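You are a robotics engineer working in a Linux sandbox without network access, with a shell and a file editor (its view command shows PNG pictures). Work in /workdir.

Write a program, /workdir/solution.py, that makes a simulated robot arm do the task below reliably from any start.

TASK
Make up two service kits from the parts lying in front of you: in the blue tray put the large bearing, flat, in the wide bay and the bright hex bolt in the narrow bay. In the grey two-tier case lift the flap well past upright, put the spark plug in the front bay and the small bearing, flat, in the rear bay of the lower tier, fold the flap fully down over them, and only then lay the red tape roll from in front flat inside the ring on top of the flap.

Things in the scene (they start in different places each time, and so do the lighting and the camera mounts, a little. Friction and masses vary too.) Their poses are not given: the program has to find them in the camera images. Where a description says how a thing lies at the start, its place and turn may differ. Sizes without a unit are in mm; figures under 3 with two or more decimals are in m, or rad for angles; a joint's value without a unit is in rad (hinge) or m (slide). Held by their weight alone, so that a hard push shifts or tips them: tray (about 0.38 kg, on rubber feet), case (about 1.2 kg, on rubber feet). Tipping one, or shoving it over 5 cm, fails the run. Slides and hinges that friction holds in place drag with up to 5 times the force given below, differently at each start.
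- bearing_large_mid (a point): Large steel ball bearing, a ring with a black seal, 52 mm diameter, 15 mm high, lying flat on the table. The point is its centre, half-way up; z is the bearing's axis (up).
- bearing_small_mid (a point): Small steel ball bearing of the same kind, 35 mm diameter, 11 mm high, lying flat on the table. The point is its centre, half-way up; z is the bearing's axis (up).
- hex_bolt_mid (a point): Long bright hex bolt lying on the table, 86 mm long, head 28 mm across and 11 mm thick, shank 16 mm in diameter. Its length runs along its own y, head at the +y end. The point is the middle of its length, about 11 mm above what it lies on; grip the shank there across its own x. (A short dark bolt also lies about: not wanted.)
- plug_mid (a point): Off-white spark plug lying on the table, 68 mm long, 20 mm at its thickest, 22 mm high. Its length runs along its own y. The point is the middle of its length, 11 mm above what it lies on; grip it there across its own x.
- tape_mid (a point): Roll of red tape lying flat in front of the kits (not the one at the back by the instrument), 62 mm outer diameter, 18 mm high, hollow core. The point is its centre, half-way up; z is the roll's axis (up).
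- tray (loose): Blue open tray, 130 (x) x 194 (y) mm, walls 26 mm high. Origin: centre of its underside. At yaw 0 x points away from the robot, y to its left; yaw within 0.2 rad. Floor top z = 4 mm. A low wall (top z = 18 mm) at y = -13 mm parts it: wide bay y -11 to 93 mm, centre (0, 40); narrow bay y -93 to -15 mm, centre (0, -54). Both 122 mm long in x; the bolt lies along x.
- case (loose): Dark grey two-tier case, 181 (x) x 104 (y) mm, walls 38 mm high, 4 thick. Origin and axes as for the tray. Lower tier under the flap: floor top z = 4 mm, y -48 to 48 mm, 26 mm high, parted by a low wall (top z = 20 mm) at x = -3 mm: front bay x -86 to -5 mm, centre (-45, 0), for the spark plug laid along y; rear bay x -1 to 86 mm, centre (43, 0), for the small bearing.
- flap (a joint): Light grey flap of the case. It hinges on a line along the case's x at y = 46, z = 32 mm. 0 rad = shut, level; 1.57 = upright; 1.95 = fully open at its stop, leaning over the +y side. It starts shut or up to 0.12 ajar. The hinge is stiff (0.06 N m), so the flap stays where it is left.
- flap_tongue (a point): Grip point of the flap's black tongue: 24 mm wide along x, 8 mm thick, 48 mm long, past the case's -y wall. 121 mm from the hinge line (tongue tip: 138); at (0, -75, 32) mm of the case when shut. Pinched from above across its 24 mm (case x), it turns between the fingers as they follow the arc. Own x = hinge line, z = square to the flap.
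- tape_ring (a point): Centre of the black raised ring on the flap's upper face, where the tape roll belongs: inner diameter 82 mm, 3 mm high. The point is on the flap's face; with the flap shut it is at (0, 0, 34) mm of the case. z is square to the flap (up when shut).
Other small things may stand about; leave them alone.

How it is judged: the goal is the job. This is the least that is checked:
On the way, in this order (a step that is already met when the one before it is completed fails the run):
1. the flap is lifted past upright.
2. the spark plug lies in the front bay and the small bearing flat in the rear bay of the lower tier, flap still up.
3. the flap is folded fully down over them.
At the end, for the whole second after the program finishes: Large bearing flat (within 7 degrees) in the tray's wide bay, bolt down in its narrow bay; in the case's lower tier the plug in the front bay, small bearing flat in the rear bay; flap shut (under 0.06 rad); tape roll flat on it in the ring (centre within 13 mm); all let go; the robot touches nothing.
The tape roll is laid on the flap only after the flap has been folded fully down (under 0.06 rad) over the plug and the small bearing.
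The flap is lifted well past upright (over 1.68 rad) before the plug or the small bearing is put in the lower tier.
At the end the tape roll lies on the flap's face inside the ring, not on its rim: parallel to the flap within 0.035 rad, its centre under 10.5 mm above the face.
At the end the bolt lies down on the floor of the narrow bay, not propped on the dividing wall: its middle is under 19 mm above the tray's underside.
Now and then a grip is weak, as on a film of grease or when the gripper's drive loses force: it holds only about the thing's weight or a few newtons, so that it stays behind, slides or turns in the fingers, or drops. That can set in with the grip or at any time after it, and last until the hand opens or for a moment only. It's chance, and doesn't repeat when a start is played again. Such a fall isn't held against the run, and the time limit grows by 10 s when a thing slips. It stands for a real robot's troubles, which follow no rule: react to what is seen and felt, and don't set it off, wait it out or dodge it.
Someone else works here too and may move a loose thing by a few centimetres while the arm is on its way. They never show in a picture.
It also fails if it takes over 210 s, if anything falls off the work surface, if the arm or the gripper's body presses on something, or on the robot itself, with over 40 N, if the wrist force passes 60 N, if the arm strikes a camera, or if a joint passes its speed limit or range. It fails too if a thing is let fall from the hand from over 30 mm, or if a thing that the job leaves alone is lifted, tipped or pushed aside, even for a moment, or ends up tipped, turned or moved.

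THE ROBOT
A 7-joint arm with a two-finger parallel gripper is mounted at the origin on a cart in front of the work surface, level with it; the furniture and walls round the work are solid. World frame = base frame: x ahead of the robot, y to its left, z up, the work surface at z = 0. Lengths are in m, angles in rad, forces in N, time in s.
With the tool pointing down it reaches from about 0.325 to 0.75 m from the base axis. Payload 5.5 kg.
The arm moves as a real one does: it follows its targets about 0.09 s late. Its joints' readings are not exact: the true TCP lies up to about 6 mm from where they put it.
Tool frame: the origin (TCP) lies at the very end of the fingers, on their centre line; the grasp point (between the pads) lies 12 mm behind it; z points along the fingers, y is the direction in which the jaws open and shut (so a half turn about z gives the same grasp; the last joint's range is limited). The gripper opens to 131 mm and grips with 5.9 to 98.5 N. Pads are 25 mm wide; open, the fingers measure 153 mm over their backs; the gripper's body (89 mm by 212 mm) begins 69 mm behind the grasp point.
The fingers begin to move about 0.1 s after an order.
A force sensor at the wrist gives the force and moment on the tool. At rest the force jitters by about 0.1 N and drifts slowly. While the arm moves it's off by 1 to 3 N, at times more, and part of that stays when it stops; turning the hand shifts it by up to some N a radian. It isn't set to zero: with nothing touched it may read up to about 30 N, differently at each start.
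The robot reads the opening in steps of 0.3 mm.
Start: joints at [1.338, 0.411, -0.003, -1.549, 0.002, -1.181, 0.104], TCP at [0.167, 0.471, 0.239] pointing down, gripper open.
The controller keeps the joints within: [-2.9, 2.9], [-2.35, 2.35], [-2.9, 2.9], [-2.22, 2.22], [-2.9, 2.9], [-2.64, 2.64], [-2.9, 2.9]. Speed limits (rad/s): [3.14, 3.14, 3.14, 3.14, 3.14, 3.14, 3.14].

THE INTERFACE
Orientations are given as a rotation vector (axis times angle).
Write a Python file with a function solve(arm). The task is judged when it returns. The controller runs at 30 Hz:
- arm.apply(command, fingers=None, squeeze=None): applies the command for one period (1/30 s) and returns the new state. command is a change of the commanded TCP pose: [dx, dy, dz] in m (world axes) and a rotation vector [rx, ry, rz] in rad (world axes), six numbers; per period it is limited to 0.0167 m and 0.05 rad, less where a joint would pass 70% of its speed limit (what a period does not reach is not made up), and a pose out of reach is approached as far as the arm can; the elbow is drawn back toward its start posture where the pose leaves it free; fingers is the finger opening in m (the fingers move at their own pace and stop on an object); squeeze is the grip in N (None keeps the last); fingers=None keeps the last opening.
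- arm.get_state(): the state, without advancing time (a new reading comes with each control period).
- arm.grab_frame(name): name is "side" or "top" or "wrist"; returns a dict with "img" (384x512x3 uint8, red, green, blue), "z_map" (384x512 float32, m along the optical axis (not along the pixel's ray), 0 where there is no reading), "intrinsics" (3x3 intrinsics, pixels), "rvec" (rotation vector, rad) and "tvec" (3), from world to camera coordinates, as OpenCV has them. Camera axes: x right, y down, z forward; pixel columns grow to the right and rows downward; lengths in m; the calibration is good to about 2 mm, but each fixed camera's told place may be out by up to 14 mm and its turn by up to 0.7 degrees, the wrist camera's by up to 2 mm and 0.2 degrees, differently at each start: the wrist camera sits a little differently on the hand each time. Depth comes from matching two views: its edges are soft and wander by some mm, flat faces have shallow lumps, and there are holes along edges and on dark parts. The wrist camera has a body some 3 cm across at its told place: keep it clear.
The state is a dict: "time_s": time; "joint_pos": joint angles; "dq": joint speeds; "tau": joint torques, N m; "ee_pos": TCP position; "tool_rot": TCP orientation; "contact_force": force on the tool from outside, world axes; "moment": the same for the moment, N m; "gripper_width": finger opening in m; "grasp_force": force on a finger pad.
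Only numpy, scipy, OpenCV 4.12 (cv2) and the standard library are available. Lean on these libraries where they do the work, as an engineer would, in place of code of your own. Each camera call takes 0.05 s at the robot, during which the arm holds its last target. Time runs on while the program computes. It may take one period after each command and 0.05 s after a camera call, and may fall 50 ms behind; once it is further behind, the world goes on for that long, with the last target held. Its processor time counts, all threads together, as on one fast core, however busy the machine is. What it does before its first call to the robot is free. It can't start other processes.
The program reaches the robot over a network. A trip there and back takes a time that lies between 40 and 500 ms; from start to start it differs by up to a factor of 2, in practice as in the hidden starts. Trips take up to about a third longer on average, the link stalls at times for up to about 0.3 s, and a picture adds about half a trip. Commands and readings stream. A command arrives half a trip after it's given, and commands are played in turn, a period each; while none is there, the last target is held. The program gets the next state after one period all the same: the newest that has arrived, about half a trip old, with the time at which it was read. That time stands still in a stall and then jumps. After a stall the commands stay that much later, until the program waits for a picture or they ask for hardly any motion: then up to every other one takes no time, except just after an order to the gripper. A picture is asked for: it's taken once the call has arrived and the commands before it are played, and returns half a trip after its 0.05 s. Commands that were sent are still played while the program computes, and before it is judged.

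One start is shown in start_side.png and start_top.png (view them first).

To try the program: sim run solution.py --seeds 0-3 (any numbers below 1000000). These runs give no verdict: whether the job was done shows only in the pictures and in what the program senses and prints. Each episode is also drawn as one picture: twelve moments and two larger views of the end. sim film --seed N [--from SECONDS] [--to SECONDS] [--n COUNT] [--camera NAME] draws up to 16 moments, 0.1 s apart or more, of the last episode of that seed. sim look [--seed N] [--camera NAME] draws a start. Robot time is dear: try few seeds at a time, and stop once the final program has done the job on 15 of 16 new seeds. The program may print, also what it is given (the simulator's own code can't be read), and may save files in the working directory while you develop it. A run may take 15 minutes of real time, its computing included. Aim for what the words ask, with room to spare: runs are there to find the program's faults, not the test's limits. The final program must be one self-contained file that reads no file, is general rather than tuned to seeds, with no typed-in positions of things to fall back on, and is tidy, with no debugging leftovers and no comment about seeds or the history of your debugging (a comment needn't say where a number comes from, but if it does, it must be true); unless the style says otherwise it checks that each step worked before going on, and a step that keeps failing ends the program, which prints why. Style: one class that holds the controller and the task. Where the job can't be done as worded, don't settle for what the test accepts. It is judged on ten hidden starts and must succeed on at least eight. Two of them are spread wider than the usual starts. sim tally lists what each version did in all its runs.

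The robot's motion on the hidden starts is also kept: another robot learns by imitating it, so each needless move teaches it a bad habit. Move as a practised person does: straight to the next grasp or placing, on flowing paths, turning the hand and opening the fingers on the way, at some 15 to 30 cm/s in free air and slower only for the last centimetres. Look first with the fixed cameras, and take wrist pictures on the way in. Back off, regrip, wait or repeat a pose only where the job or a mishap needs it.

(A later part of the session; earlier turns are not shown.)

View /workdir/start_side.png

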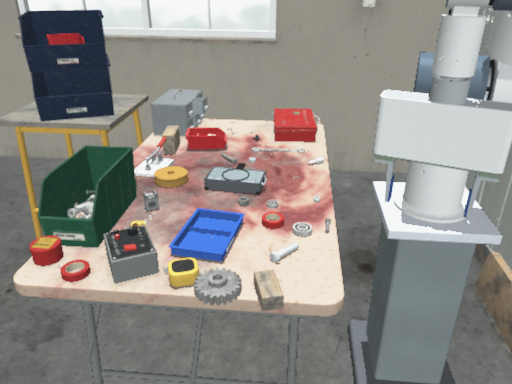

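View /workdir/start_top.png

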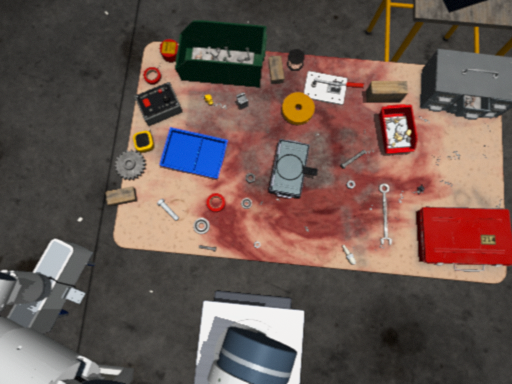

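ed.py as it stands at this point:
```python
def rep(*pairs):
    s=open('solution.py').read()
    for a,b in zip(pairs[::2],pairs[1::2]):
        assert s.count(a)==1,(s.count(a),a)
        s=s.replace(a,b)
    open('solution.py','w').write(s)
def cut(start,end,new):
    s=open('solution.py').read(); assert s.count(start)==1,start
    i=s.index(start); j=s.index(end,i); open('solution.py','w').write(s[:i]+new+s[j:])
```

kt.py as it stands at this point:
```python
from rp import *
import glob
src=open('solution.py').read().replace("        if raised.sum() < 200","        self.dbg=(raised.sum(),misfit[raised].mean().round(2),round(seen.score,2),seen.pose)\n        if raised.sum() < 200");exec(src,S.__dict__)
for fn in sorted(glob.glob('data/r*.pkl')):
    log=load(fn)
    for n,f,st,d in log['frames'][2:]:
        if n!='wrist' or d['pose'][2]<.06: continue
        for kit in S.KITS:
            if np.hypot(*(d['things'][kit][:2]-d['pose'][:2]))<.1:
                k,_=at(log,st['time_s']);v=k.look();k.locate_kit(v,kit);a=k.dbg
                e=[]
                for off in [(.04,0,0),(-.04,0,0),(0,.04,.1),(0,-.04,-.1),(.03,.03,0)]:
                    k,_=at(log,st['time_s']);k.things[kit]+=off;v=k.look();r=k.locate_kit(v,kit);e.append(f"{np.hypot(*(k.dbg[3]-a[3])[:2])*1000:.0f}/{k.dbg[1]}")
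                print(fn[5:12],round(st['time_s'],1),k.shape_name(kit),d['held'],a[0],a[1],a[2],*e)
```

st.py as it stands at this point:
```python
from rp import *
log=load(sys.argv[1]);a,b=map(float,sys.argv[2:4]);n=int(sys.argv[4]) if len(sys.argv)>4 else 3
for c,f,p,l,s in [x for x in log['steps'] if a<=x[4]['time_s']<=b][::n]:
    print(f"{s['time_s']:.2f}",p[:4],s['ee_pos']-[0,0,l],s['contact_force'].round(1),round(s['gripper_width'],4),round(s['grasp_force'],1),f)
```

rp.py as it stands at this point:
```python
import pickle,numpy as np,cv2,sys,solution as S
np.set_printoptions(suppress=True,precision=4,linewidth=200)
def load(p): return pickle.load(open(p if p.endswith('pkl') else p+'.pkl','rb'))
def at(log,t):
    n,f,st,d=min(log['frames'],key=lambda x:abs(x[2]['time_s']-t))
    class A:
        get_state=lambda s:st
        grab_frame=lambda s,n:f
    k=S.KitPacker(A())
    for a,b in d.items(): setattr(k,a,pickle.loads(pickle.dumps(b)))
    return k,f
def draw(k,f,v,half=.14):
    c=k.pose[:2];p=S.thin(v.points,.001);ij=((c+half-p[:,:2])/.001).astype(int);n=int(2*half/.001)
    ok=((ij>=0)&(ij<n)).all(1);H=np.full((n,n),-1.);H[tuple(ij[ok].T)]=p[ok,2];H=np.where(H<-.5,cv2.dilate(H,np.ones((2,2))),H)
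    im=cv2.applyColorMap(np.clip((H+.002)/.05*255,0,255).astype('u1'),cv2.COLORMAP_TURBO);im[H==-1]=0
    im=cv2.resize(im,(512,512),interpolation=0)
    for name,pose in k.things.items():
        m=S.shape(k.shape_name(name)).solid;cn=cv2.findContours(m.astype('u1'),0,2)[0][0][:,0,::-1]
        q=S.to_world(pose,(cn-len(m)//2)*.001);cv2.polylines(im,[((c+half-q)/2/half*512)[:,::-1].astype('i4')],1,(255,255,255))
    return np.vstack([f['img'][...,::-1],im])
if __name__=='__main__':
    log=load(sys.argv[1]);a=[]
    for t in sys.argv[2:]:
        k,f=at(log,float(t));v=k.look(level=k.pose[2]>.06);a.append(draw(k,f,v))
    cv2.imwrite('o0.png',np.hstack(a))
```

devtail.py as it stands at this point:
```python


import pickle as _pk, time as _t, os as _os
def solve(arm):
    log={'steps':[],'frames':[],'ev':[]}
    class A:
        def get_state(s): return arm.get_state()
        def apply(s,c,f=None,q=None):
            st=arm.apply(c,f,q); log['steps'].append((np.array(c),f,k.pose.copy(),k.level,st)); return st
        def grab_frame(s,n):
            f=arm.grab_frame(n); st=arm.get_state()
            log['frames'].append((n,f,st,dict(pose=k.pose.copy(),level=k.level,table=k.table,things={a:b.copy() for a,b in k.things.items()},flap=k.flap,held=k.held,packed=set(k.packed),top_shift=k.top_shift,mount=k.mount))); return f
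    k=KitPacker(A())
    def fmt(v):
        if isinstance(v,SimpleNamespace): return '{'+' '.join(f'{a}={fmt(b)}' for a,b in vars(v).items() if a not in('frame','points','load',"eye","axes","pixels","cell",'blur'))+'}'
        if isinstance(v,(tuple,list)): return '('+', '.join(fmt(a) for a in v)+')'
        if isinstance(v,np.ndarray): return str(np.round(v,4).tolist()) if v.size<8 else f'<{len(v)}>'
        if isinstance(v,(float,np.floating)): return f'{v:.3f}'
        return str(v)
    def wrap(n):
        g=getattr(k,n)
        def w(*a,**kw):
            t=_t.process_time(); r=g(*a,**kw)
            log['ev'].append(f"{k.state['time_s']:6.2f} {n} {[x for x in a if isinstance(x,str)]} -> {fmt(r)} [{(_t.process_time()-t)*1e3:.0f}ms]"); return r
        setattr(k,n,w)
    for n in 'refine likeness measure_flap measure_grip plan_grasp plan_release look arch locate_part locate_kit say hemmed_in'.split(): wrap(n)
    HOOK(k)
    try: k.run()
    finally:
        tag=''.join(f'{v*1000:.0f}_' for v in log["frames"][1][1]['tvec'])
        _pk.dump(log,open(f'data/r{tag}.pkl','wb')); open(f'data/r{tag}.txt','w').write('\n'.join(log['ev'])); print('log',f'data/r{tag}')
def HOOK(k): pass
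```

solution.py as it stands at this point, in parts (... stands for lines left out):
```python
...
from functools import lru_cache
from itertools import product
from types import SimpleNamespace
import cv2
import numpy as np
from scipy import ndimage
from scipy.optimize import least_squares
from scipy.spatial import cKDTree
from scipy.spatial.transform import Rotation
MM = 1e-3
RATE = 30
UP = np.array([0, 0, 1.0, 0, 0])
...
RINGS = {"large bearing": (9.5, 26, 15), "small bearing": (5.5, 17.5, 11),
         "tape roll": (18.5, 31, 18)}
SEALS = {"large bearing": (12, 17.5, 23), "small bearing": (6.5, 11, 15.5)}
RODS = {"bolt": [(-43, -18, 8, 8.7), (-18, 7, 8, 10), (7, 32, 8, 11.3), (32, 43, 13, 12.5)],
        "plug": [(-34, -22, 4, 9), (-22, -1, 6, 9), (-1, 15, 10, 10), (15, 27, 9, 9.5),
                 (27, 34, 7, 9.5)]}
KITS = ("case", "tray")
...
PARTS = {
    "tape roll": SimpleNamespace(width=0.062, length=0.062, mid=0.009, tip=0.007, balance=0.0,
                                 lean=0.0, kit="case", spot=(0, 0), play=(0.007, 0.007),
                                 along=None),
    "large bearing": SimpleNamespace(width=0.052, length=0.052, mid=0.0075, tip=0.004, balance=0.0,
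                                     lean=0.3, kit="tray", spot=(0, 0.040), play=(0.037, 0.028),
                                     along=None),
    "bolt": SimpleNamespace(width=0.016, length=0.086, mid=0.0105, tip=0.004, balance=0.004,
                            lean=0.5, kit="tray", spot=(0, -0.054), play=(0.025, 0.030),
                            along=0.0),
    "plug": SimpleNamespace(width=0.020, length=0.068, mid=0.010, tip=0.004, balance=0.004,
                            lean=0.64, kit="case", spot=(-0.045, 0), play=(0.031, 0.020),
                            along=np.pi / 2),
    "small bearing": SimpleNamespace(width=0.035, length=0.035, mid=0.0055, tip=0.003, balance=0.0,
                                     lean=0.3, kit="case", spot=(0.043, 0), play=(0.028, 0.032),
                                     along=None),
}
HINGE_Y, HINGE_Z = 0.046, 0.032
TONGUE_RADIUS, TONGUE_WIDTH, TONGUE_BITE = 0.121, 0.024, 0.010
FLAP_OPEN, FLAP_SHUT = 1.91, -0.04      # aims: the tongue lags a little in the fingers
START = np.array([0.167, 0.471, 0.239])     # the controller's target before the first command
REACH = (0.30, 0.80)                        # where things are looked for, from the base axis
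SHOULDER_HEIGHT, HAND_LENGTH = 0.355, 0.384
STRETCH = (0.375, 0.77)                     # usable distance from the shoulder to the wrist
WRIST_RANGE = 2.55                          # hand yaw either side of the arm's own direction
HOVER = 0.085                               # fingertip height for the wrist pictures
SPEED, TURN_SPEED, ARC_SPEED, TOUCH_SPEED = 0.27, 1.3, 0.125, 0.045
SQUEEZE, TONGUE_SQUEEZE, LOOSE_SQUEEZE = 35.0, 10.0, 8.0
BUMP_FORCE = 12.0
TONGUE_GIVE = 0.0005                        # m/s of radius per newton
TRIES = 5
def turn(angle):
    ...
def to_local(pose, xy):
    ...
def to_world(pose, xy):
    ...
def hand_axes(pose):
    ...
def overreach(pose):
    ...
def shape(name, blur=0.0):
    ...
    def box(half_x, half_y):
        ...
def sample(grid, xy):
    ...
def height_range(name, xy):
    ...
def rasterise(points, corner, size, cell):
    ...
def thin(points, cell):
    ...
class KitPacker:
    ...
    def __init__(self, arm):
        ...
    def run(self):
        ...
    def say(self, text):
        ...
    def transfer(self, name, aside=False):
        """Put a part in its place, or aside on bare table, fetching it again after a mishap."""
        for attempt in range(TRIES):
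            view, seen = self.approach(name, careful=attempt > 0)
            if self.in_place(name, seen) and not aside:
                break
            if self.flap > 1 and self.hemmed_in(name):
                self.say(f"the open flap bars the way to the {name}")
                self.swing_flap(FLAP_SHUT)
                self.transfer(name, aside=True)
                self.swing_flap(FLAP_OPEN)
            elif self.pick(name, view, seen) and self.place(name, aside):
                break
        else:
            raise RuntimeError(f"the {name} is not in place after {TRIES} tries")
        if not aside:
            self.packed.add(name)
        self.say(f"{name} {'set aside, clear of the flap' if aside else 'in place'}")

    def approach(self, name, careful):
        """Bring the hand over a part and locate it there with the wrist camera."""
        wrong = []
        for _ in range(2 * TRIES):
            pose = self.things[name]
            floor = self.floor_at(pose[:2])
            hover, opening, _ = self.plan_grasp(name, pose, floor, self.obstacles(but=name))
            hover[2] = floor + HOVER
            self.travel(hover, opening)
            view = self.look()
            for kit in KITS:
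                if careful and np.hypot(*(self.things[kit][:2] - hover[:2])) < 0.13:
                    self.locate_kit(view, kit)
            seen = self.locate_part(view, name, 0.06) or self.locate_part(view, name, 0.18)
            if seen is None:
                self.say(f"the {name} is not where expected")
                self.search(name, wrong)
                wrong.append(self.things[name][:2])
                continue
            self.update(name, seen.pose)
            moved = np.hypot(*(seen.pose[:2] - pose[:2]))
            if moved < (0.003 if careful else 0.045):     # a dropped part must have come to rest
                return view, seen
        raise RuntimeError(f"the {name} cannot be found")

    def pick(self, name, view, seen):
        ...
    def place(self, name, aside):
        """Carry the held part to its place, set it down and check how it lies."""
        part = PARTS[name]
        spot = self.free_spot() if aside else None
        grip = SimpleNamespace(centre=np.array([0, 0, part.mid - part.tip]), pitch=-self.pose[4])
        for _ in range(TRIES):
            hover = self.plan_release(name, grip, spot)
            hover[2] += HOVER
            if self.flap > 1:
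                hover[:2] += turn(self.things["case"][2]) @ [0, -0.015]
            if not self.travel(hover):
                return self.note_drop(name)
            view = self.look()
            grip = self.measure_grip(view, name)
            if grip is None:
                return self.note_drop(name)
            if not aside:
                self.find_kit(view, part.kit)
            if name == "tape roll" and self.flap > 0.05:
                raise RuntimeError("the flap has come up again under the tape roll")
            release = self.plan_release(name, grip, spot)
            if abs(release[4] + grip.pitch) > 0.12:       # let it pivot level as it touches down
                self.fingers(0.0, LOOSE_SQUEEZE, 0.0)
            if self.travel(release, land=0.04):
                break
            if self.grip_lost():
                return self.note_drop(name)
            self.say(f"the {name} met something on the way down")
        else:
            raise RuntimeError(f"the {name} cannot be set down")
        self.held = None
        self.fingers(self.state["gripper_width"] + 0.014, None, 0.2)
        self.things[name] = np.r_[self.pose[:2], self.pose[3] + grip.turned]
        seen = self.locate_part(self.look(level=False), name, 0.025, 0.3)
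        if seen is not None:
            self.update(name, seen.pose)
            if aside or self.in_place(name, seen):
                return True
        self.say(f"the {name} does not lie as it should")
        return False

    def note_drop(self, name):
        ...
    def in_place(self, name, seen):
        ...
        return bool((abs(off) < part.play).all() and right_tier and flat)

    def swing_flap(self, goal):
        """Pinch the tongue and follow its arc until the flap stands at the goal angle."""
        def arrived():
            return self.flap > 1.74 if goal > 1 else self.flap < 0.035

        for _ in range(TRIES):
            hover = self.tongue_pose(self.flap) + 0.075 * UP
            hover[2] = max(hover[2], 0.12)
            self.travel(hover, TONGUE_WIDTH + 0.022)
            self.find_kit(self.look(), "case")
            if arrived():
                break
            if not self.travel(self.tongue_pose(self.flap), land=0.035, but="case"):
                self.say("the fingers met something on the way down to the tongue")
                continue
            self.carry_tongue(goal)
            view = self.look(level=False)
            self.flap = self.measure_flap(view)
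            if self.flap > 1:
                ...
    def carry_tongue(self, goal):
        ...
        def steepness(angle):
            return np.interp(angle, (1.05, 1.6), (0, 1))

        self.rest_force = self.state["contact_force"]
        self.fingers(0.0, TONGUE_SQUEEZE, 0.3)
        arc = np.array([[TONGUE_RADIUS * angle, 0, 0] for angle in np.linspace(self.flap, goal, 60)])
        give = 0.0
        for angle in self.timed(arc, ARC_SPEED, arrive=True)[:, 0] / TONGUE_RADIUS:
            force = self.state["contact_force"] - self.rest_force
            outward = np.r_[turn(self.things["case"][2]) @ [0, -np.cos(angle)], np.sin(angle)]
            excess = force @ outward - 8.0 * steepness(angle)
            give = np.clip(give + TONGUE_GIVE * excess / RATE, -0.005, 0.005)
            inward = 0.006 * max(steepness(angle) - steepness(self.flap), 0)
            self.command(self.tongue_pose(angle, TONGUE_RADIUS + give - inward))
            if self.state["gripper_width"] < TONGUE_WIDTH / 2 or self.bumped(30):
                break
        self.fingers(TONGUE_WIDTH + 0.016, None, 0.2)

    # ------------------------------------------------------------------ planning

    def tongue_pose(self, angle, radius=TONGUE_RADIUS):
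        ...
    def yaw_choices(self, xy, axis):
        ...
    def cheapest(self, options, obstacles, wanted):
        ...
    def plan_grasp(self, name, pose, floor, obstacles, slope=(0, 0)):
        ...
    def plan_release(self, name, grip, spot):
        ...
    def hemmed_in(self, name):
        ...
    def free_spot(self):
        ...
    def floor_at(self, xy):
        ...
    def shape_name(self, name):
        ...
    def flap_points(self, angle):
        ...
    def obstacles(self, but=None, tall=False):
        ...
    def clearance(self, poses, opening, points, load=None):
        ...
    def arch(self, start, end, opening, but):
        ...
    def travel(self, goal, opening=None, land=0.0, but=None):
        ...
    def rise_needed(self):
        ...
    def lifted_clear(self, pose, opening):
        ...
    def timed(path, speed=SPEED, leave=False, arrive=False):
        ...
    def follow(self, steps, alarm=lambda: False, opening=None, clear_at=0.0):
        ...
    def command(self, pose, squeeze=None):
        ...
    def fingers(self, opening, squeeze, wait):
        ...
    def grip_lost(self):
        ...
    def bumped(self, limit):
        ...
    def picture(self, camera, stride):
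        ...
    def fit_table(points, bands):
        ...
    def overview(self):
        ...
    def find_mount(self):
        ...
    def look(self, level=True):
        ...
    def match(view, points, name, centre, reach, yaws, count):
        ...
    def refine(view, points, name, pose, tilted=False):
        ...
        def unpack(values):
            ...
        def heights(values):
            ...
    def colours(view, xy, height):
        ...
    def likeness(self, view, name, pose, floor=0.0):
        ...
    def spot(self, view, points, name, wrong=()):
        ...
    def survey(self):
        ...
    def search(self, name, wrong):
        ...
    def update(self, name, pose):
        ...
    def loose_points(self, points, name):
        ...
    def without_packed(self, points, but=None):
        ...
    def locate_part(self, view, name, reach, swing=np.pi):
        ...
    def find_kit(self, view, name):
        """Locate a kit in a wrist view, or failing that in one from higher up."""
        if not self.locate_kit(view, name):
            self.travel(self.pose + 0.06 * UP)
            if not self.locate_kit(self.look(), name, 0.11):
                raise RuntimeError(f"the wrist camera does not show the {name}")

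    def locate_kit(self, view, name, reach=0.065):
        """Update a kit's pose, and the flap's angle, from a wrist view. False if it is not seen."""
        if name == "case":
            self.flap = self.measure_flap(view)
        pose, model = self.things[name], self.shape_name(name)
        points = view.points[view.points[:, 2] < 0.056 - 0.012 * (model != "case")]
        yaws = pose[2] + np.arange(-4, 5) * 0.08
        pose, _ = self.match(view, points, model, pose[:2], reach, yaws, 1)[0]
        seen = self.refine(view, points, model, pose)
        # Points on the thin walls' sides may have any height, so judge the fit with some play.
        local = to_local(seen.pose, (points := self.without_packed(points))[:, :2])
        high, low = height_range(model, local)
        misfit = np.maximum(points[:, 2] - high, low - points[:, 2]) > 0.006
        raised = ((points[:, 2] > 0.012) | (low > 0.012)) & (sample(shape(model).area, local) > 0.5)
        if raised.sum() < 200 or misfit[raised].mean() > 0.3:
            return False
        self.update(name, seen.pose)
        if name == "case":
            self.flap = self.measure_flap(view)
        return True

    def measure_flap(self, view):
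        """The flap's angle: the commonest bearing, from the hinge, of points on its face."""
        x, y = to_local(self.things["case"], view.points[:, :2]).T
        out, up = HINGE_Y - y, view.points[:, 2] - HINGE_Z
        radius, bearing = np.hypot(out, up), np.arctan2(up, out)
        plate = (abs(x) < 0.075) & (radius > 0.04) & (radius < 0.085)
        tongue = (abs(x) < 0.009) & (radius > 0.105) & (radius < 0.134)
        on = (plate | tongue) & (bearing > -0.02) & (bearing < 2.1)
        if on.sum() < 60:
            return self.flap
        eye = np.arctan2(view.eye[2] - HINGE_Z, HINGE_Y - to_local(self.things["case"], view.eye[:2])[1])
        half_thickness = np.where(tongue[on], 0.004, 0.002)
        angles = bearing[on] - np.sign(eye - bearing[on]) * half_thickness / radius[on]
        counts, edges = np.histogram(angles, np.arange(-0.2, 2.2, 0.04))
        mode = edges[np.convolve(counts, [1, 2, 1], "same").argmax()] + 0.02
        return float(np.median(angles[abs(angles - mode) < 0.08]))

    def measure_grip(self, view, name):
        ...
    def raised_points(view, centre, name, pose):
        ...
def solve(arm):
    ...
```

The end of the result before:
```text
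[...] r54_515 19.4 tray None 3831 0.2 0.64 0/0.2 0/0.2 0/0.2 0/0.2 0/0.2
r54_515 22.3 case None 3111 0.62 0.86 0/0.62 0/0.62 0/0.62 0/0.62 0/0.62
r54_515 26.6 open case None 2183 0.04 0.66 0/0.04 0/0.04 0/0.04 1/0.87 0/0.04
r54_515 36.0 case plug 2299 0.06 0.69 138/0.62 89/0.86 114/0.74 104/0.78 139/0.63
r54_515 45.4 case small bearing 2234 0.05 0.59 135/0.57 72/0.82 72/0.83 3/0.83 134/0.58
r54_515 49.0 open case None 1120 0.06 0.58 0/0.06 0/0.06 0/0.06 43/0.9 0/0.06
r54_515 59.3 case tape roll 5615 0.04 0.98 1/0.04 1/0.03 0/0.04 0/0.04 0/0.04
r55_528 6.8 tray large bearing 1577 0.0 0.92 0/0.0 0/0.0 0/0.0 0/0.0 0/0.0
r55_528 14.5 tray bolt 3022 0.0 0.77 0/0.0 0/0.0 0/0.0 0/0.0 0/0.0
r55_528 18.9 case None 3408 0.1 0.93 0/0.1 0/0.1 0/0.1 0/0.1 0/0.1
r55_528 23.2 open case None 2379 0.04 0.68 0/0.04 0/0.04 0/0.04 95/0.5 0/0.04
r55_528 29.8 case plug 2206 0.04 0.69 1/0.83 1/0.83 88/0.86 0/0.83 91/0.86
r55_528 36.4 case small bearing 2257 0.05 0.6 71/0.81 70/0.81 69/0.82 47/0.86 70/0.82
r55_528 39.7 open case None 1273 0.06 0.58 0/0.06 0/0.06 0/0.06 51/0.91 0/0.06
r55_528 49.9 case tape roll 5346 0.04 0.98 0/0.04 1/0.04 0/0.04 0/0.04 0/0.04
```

```bash
cd /workdir; python3 - <<'E'
from ed import *
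cut('    def locate_kit(','        yaws = pose[2] + np.arange(-4, 5) * 0.08','''    def locate_kit(self, view, name, reach=0.065):
        """Update a kit's pose from a wrist view. Returns False if it is not seen."""
        pose, model = self.things[name], self.shape_name(name)
        points = view.points[view.points[:, 2] < (0.07 if model == "case" else 0.044)]
        points[:, 2] = np.minimum(points[:, 2], 0.037)            # an ajar flap counts as shut
''')
rep('''        self.update(name, seen.pose)
        if name == "case":
            self.flap = self.measure_flap(view)
        return True
''','''        self.update(name, seen.pose)
        return True
''',
'''        """Locate a kit in a wrist view, or failing that in one from higher up."""
''','''        """Locate a kit in a wrist view, or else in one from higher up; returns the view used."""
''',
'''            if not self.locate_kit(self.look(), name, 0.11):
                raise RuntimeError(f"the wrist camera does not show the {name}")
''','''            view = self.look()
            if not self.locate_kit(view, name, 0.11):
                raise RuntimeError(f"the wrist camera does not show the {name}")
        return view
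''',
'''                self.find_kit(view, part.kit)
            if name == "tape roll" and self.flap > 0.05:
''','''                view = self.find_kit(view, part.kit)
            if name == "tape roll" and self.measure_flap(view) > 0.05:
''',
'''        for _ in range(TRIES):
            hover = self.tongue_pose''','''        for attempt in range(TRIES):
            hover = self.tongue_pose''',
'''            self.find_kit(self.look(), "case")
''','''            view = self.look()
            if attempt == 0:
                view = self.find_kit(view, "case")
            else:                                         # a half-open flap may hide the case
                self.locate_kit(view, "case")
            self.flap = self.measure_flap(view)
''',
'''            self.flap = self.measure_flap(view)
            if self.flap > 1:
                self.locate_kit(view, "case")
''','''            if self.flap > 1.4:
                self.locate_kit(view, "case")
            self.flap = self.measure_flap(view)
''',
'''            if self.state["gripper_width"] < TONGUE_WIDTH / 2 or self.bumped(30):
                break
''','''            if self.state["gripper_width"] < TONGUE_WIDTH / 2 or self.bumped(30):
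                break
        _, y = to_local(self.things["case"], self.state["ee_pos"][:2])
        self.flap = max(np.arctan2(self.state["ee_pos"][2] - self.level + TONGUE_BITE - HINGE_Z,
                                   HINGE_Y - y), 0.0)             # until a picture tells better
''',
'''        points = self.without_packed(points))[:, :2])'''[8:],'''points = self.without_packed(points))[:, :2])''') if 0 else None
rep('''        self.update(name, seen.pose)
        if name == "case":
            self.flap = self.measure_flap(view)
        return True
''','''        self.update(name, seen.pose)
        return True
''',
'''        """Locate a kit in a wrist view, or failing that in one from higher up."""
''','''        """Locate a kit in a wrist view, or else in one from higher up; returns the view used."""
''',
'''            if not self.locate_kit(self.look(), name, 0.11):
                raise RuntimeError(f"the wrist camera does not show the {name}")
''','''            view = self.look()
            if not self.locate_kit(view, name, 0.11):
                raise RuntimeError(f"the wrist camera does not show the {name}")
        return view
''',
'''                self.find_kit(view, part.kit)
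            if name == "tape roll" and self.flap > 0.05:
''','''                view = self.find_kit(view, part.kit)
            if name == "tape roll" and self.measure_flap(view) > 0.05:
''',
'''        for _ in range(TRIES):
            hover = self.tongue_pose''','''        for attempt in range(TRIES):
            hover = self.tongue_pose''',
'''            self.find_kit(self.look(), "case")
''','''            view = self.look()
            if attempt == 0:
                view = self.find_kit(view, "case")
            else:                                         # a half-open flap may hide the case
                self.locate_kit(view, "case")
            self.flap = self.measure_flap(view)
''',
'''            self.flap = self.measure_flap(view)
            if self.flap > 1:
                self.locate_kit(view, "case")
''','''            if self.flap > 1.4:
                self.locate_kit(view, "case")
            self.flap = self.measure_flap(view)
''',
'''            if self.state["gripper_width"] < TONGUE_WIDTH / 2 or self.bumped(30):
                break
''','''            if self.state["gripper_width"] < TONGUE_WIDTH / 2 or self.bumped(30):
                break
        _, y = to_local(self.things["case"], self.state["ee_pos"][:2])
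        self.flap = max(np.arctan2(self.state["ee_pos"][2] - self.level + TONGUE_BITE - HINGE_Z,
                                   HINGE_Y - y), 0.0)             # until a picture tells better
''',
'''        local = to_local(seen.pose, (points := self.without_packed(points))[:, :2])
''','''        points = self.without_packed(points)
        local = to_local(seen.pose, points[:, :2])
''','if on.sum() < 60:\n            return self.flap','if on.sum() < 60:\n            return None')
rep('self.measure_flap(view) > 0.05','(self.measure_flap(view) or 0.0) > 0.05',
'''            self.flap = self.measure_flap(view)
            if arrived():
                break
            if not self.travel''','''            if self.update_flap(view) and arrived():
                break
            if not self.travel''',
'''            self.flap = self.measure_flap(view)
            if arrived():''','''            if self.update_flap(view) and arrived():''',
'(self.measure_flap(view) or 0.0) > 0.05','self.update_flap(view) and self.flap > 0.05',
'''    def measure_flap(self, view):
        """The flap's angle: the commonest bearing, from the hinge, of points on its face."""''',
'''    def update_flap(self, view):
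        """Take the flap's angle as the commonest bearing, from the hinge, of points on its face.
        Returns False if it is not in view."""''',
'if on.sum() < 60:\n            return None','if on.sum() < 60:\n            return False',
'        return float(np.median(angles[abs(angles - mode) < 0.08]))','        self.flap = float(np.median(angles[abs(angles - mode) < 0.08]))\n        return True')
E
sed -i 's/measure_flap/update_flap/; s/-> {fmt(r)} \[/-> {fmt(r)} fl={k.flap:.3f} [/' devtail.py
python3 kt.py | cut -c1-150 | awk '{print}' | grep -v "tray large"; cat solution.py devtail.py > dev.py; sim run dev.py --seeds 4-9
```

```text
r22_509 15.9 tray bolt 3014 0.0 0.76 0/0.0 0/0.0 0/0.0 0/0.0 0/0.0
r22_509 20.3 case None 3202 0.01 0.94 0/0.01 0/0.01 0/0.01 0/0.01 0/0.01
r22_509 24.5 case None 3227 0.5 0.54 6/0.53 10/0.53 8/0.44 30/0.66 9/0.43
r22_509 32.6 open case plug 2242 0.03 0.77 0/0.03 0/0.03 0/0.03 0/0.03 0/0.03
r22_509 39.4 open case small bearing 2213 0.04 0.66 0/0.04 0/0.04 0/0.04 0/0.04 0/0.04
r22_509 42.7 open case None 1246 0.06 0.65 0/0.06 0/0.06 0/0.06 0/0.06 0/0.06
r22_509 52.7 case tape roll 5106 0.05 0.97 0/0.05 0/0.05 0/0.05 0/0.05 0/0.05
r52_485 17.1 tray bolt 3046 0.0 0.77 0/0.0 0/0.0 0/0.0 0/0.0 0/0.0
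r52_485 21.7 case None 3673 0.02 0.95 0/0.02 0/0.02 0/0.02 0/0.02 0/0.02
r52_485 26.0 case None 3246 0.58 0.49 2/0.59 1/0.58 73/0.45 85/0.79 76/0.44
r52_485 33.8 open case plug 2196 0.05 0.73 0/0.04 0/0.04 0/0.04 0/0.04 0/0.05
r52_485 41.0 open case small bearing 2171 0.07 0.55 0/0.07 0/0.07 0/0.07 0/0.07 0/0.07
r54_515 15.3 tray bolt 3150 0.0 0.79 0/0.0 0/0.0 0/0.0 0/0.0 0/0.0
r54_515 18.3 tray None 3828 0.19 0.64 0/0.19 0/0.19 0/0.19 0/0.19 0/0.19
r54_515 19.4 tray None 3831 0.2 0.64 0/0.2 0/0.2 0/0.2 0/0.2 0/0.2
r54_515 22.3 case None 3111 0.05 0.92 0/0.05 0/0.05 0/0.05 0/0.05 0/0.05
r54_515 26.6 case None 3744 0.62 0.47 99/0.6 7/0.62 12/0.56 74/0.79 83/0.65
r54_515 36.0 open case plug 2299 0.06 0.71 0/0.05 0/0.05 0/0.06 0/0.05 0/0.06
r54_515 45.4 open case small bearing 2234 0.05 0.61 0/0.06 0/0.06 0/0.05 0/0.06 0/0.05
r54_515 49.0 open case None 1120 0.06 0.61 0/0.06 0/0.06 0/0.06 0/0.06 0/0.06
r54_515 59.3 case tape roll 5615 0.04 0.98 1/0.04 1/0.03 0/0.04 0/0.04 0/0.04
r55_528 14.5 tray bolt 3022 0.0 0.77 0/0.0 0/0.0 0/0.0 0/0.0 0/0.0
r55_528 18.9 case None 3408 0.02 0.94 0/0.03 0/0.03 0/0.03 0/0.02 0/0.02
r55_528 23.2 case None 4300 0.63 0.51 0/0.62 4/0.61 24/0.51 162/0.48 24/0.51
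r55_528 29.8 open case plug 2206 0.04 0.71 0/0.04 0/0.04 0/0.04 0/0.04 0/0.04
r55_528 36.4 open case small bearing 2256 0.05 0.62 0/0.05 0/0.05 0/0.05 0/0.05 0/0.05
r55_528 39.7 open case None 1273 0.06 0.61 0/0.06 0/0.06 0/0.06 0/0.06 0/0.06
r55_528 49.9 case tape roll 5346 0.04 0.98 0/0.04 1/0.04 0/0.04 0/0.04 0/0.04
seed 4: ran (58.07 s, 0.74 s of it while the program computed)
  peaks (forces smoothed over 0.04 s; joint_speed as a share of its limit): {'wrist_N': 18.41, 'joint_speed': 0.33}
  printed:
    [ 10.1 s] large bearing in place
    [ 17.2 s] bolt in place
    [ 24.1 s] flap open at 1.93 rad
    [ 31.5 s] plug in place
    [ 36.3 s] the small bearing slipped from the fingers
    [ 43.1 s] small bearing in place
    [ 49.2 s] flap shut at -0.00 rad
    [ 56.5 s] stopped: the flap has come up again under the tape roll
    log data/r70_517_1247_
seed 5: ran (53.58 s, 0.61 s of it while the program computed)
  peaks (forces smoothed over 0.04 s; joint_speed as a share of its limit): {'wrist_N': 19.04, 'joint_speed': 0.47}
  printed:
    [  9.0 s] large bearing in place
    [ 16.4 s] bolt in place
    [ 23.5 s] flap open at 1.92 rad
    [ 30.1 s] plug in place
    [ 37.8 s] small bearing in place
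    [ 43.8 s] flap shut at 0.00 rad
    [ 51.3 s] tape roll in place
    [ 52.0 s] both kits are made up
    log data/r55_512_1280_
seed 6: ran (53.55 s, 0.66 s of it while the program computed)
  peaks (forces smoothed over 0.04 s; joint_speed as a share of its limit): {'wrist_N': 20.91, 'joint_speed': 0.35}
  printed:
    [  8.2 s] large bearing in place
    [ 16.3 s] bolt in place
    [ 23.5 s] flap open at 1.90 rad
    [ 30.5 s] plug in place
    [ 37.2 s] small bearing in place
    [ 43.3 s] flap shut at 0.00 rad
    [ 51.2 s] tape roll in place
    [ 52.0 s] both kits are made up
    log data/r-5_501_1292_
seed 7: ran (59.45 s, 0.63 s of it while the program computed)
  peaks (forces smoothed over 0.04 s; joint_speed as a share of its limit): {'wrist_N': 15.81, 'joint_speed': 0.38}
  printed:
    [ 10.8 s] large bearing in place
    [ 19.4 s] bolt in place
    [ 26.6 s] flap open at 1.95 rad
    [ 36.3 s] plug in place
    [ 44.3 s] small bearing in place
    [ 50.2 s] flap shut at 0.01 rad
    [ 57.2 s] tape roll in place
    [ 58.0 s] both kits are made up
    log data/r20_505_1259_
seed 8: ran (59.63 s, 0.58 s of it while the program computed)
  peaks (forces smoothed over 0.04 s; joint_speed as a share of its limit): {'wrist_N': 18.1, 'joint_speed': 0.37}; upsets: ['plug was moved 16 mm at 4.0 s']
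  printed:
    [  8.8 s] large bearing in place
    [ 17.5 s] bolt in place
    [ 24.9 s] flap open at 1.94 rad
    [ 33.2 s] plug in place
    [ 43.1 s] small bearing in place
    [ 49.2 s] flap shut at 0.01 rad
    [ 57.2 s] tape roll in place
    [ 58.1 s] both kits are made up
    log data/r72_514_1278_
seed 9: ran (57.05 s, 0.62 s of it while the program computed)
  peaks (forces smoothed over 0.04 s; joint_speed as a share of its limit): {'wrist_N': 18.42, 'joint_speed': 0.39}; upsets: ['plug was moved 22 mm at 2.7 s']
  printed:
    [  9.4 s] large bearing in place
    [ 17.6 s] bolt in place
    [ 24.9 s] flap open at 1.89 rad
    [ 32.8 s] plug in place
    [ 40.7 s] small bearing in place
    [ 46.6 s] flap shut at 0.01 rad
    [ 53.6 s] the tape roll does not lie as it should
    [ 54.7 s] tape roll in place
    [ 55.5 s] both kits are made up
    log data/r19_526_1278_
seed 4 drawn, picture: /workdir/pics/film_50_4.png
seed 5 drawn, picture: /workdir/pics/film_50_5.png
seed 6 drawn, picture: /workdir/pics/film_50_6.png
seed 7 drawn, picture: /workdir/pics/film_50_7.png
seed 8 drawn, picture: /workdir/pics/film_50_8.png
seed 9 drawn, picture: /workdir/pics/film_50_9.png
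6 run
```

```bash
cd /workdir; f(){ grep -v -E " likeness | arch " data/$1.txt | awk -v a=$2 -v b=$3 '$1>=a&&$1<=b' | cut -c1-200; }; f r70_517_1247_ 32 43.2; f r70_517_1247_ 54 60; f r19_526_1278_ 51 55; python3 st.py data/r70_517_1247_ 34.6 36.6 3; python3 rp.py data/r70_517_1247_ 34.2 37.5 56.5; cp o0.png o1.png;  python3 rp.py data/r19_526_1278_ 52 53.6;  python3 -c "
import cv2,numpy as np;cv2.imwrite('o0.png',np.hstack([cv2.imread('o1.png'),cv2.imread('o0.png')]))"
```

View /workdir/o0.png

```text
 34.16 look [] -> {plane=[0.0113, 0.0069, -0.0062]} fl=1.932 [10ms]
 34.16 refine ['small bearing'] -> {pose=[0.5223, 0.1961, 0.0] lift=-0.000 slope=[0.0106, -0.0083] score=0.951} fl=1.932 [4ms]
 34.16 locate_part ['small bearing'] -> {pose=[0.5223, 0.1961, 0.0] lift=-0.000 slope=[0.0106, -0.0083] score=0.951 floor=0.000} fl=1.932 [8ms]
 34.16 plan_grasp ['small bearing'] -> ([0.5223, 0.1961, 0.003, -1.5357, 0.0], 0.057, 0.064) fl=1.932 [4ms]
 34.16 hemmed_in ['small bearing'] -> False fl=1.932 [4ms]
 34.16 plan_grasp ['small bearing'] -> ([0.5223, 0.1961, 0.003, -1.5357, 0.0], 0.057, 0.007) fl=1.932 [0ms]
 35.48 plan_release ['small bearing'] -> [0.6552, -0.0526, 0.008, -1.5357, 0.0] fl=1.932 [0ms]
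 36.29 say ['the small bearing slipped from the fingers'] -> None fl=1.932 [0ms]
 36.29 plan_grasp ['small bearing'] -> ([0.518, 0.1945, 0.003, -1.5357, 0.0], 0.057, 0.009) fl=1.932 [4ms]
 37.27 look [] -> {plane=[0.0112, 0.0066, -0.0062]} fl=1.932 [11ms]
 37.27 refine ['tray'] -> {pose=[0.638, 0.2578, 0.017] lift=0.000 slope=[0.0, 0.0] score=0.493} fl=1.932 [8ms]
 37.27 locate_kit ['tray'] -> False fl=1.932 [40ms]
 37.27 refine ['small bearing'] -> {pose=[0.5202, 0.1957, 0.0] lift=-0.000 slope=[-0.0032, 0.0009] score=0.954} fl=1.932 [6ms]
 37.27 locate_part ['small bearing'] -> {pose=[0.5202, 0.1957, 0.0] lift=-0.000 slope=[-0.0032, 0.0009] score=0.954 floor=0.000} fl=1.932 [12ms]
 37.27 plan_grasp ['small bearing'] -> ([0.5202, 0.1957, 0.003, -1.5357, 0.0], 0.057, 0.065) fl=1.932 [4ms]
 37.27 hemmed_in ['small bearing'] -> False fl=1.932 [4ms]
 37.27 plan_grasp ['small bearing'] -> ([0.5202, 0.1957, 0.003, -1.5357, 0.0], 0.057, 0.009) fl=1.932 [0ms]
 38.71 plan_release ['small bearing'] -> [0.6552, -0.0526, 0.008, -1.5357, 0.0] fl=1.932 [2ms]
 41.39 look [] -> {plane=[0.0129, 0.0021, -0.007]} fl=1.932 [11ms]
 41.39 measure_grip ['small bearing'] -> {centre=[0.0012, 0.0, 0.0011] pitch=0.000 turned=0.000} fl=1.932 [4ms]
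 41.39 refine ['open case'] -> {pose=[0.6127, -0.055, 0.0198] lift=0.000 slope=[0.0, 0.0] score=0.593} fl=1.932 [8ms]
 41.39 locate_kit ['case'] -> True fl=1.932 [35ms]
 41.39 plan_release ['small bearing'] -> [0.6557, -0.0529, 0.0094, -1.5357, 0.0] fl=1.932 [4ms]
 43.06 look [] -> {plane=[0.0064, 0.001, -0.0029]} fl=1.932 [5ms]
 43.06 refine ['small bearing'] -> {pose=[0.6585, -0.0537, 0.0] lift=-0.000 slope=[-0.0018, -0.0021] score=0.948} fl=1.932 [4ms]
 43.06 locate_part ['small bearing'] -> {pose=[0.6585, -0.0537, 0.0] lift=-0.000 slope=[-0.0018, -0.0021] score=0.948 floor=0.004} fl=1.932 [12ms]
 43.06 say ['small bearing in place'] -> None fl=1.932 [0ms]
 56.55 look [] -> {plane=[0.0099, 0.0046, -0.0045]} fl=-0.003 [9ms]
 56.55 measure_grip ['tape roll'] -> {centre=[0.0007, 0.0, 0.0013] pitch=0.000 turned=0.000} fl=-0.003 [4ms]
 56.55 refine ['case'] -> {pose=[0.6188, -0.0585, 0.0055] lift=0.000 slope=[0.0, 0.0] score=0.971} fl=-0.003 [4ms]
 56.55 locate_kit ['case'] -> True fl=-0.003 [28ms]
 56.55 update_flap [] -> True fl=0.132 [0ms]
 56.55 say ['stopped: the flap has come up again under the tape roll'] -> None fl=0.132 [0ms]
 52.02 look [] -> {plane=[0.0099, 0.0072, -0.005]} fl=0.008 [8ms]
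 52.02 measure_grip ['tape roll'] -> {centre=[0.0005, 0.0, 0.0011] pitch=0.000 turned=0.000} fl=0.008 [4ms]
 52.02 refine ['case'] -> {pose=[0.5989, 0.2972, -0.1534] lift=0.000 slope=[0.0, 0.0] score=0.977} fl=0.008 [4ms]
 52.02 locate_kit ['case'] -> True fl=0.008 [28ms]
 52.02 update_flap [] -> True fl=0.017 [0ms]
 52.02 plan_release ['tape roll'] -> [0.5985, 0.2974, 0.0437, -0.4135, 0.0] fl=0.017 [4ms]
 53.58 look [] -> {plane=[0.005, 0.0036, -0.001]} fl=0.017 [8ms]
 53.58 refine ['tape roll'] -> {pose=[0.5981, 0.2983, 0.0] lift=0.000 slope=[0.0134, 0.0051] score=0.950} fl=0.017 [4ms]
 53.58 locate_part ['tape roll'] -> None fl=0.017 [8ms]
 53.58 say ['the tape roll does not lie as it should'] -> None fl=0.017 [0ms]
 53.58 plan_grasp ['tape roll'] -> ([0.5985, 0.2974, 0.0418, -0.4135, -0.0], 0.084, 0.004) fl=0.017 [8ms]
 54.70 look [] -> {plane=[0.0102, 0.007, -0.0052]} fl=0.017 [8ms]
 54.70 refine ['case'] -> {pose=[0.5985, 0.2978, -0.1573] lift=0.000 slope=[0.0, 0.0] score=0.983} fl=0.017 [8ms]
 54.70 locate_kit ['case'] -> True fl=0.017 [32ms]
 54.70 refine ['tape roll'] -> {pose=[0.5985, 0.2987, 0.0] lift=0.001 slope=[0.0079, 0.0046] score=0.963} fl=0.017 [4ms]
 54.70 locate_part ['tape roll'] -> {pose=[0.5985, 0.2987, 0.0] lift=0.001 slope=[0.0079, 0.0046] score=0.963 floor=0.035} fl=0.017 [8ms]
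 54.70 say ['tape roll in place'] -> None fl=0.017 [0ms]
34.60 [ 0.5217  0.195   0.0467 -1.5357] [0.5212 0.1943 0.0829] [-5.9  0.3 -0.8] 0.0569 0.0 0.057
34.70 [ 0.5222  0.1958  0.0302 -1.5357] [0.5233 0.1974 0.0751] [-6.8  0.1 -0.6] 0.0569 0.0 0.057
34.79 [ 0.5223  0.1961  0.0184 -1.5357] [0.5252 0.1985 0.0605] [-6.8  1.7 -1.1] 0.0569 0.0 0.057
34.89 [ 0.5223  0.1961  0.0102 -1.5357] [0.5234 0.1993 0.0409] [-6.5 -0.5 -2.4] 0.0569 0.0 0.057
34.99 [ 0.5223  0.1961  0.0053 -1.5357] [0.5232 0.2001 0.0252] [-5.8 -0.  -2.2] 0.0569 0.0 0.057
35.08 [ 0.5223  0.1961  0.0033 -1.5357] [0.5226 0.1988 0.0151] [-6.4  0.2 -2.6] 0.0569 0.0 0.057
35.17 [ 0.5223  0.1961  0.003  -1.5357] [0.5228 0.1975 0.0086] [-6.4  0.1 -2.1] 0.0569 0.0 0.057
35.30 [ 0.5223  0.1961  0.003  -1.5357] [0.523  0.1968 0.0039] [-6.1 -0.1 -2.7] 0.0569 0.0 0.0
35.40 [ 0.5223  0.1961  0.003  -1.5357] [0.5232 0.1963 0.003 ] [-6.5  0.3 -2.3] 0.0569 0.0 0.0
35.48 [ 0.5223  0.1961  0.003  -1.5357] [0.5233 0.1958 0.0031] [-6.2  0.1 -1.8] 0.0569 0.0 0.0
35.57 [ 0.5223  0.1961  0.0031 -1.5357] [0.5228 0.1959 0.0029] [-6.2  0.2 -2.1] 0.0531 0.0 0.0
35.67 [ 0.5223  0.1961  0.0053 -1.5357] [0.5221 0.1959 0.0026] [-6.3  0.4  0.2] 0.0339 35.1 0.0
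35.80 [ 0.5223  0.1961  0.0133 -1.5357] [0.522  0.1958 0.0025] [-5.2  0.8  2.3] 0.0339 35.0 0.0
35.88 [ 0.5212  0.1953  0.0292 -1.5357] [0.5211 0.1955 0.0021] [-6.4 -0.5 -1.7] 0.0344 6.2 0.0
35.99 [ 0.5172  0.1916  0.0508 -1.5357] [0.5205 0.1956 0.0029] [-5.4 -0.3 -2.3] 0.0347 1.1 0.0
36.08 [ 0.5108  0.183   0.0741 -1.5357] [0.5179 0.1946 0.0077] [-6.7 -0.  -4.6] 0.0347 1.1 0.0
36.19 [ 0.5054  0.1696  0.0963 -1.5357] [0.5185 0.1942 0.0293] [-5.4  1.4 -3.5] 0.0057 0.0 0.0
36.29 [ 0.5034  0.1599  0.1087 -1.5357] [0.5182 0.1924 0.0542] [-4.1  1.2  0. ] 0.0008 0.0 0.0
36.38 [ 0.5033  0.1591  0.11   -1.5357] [0.5123 0.1866 0.0764] [-7.   1.7 -1.5] 0.0005 0.0 0.057
36.47 [ 0.5051  0.1633  0.1078 -1.5357] [0.508  0.1758 0.0954] [-6.8  0.8  0.6] 0.0005 0.0 0.057
36.60 [ 0.5098  0.1747  0.1008 -1.5357] [0.5073 0.1617 0.1125] [-6.5 -1.1  0.3] 0.0005 0.0 0.057
```

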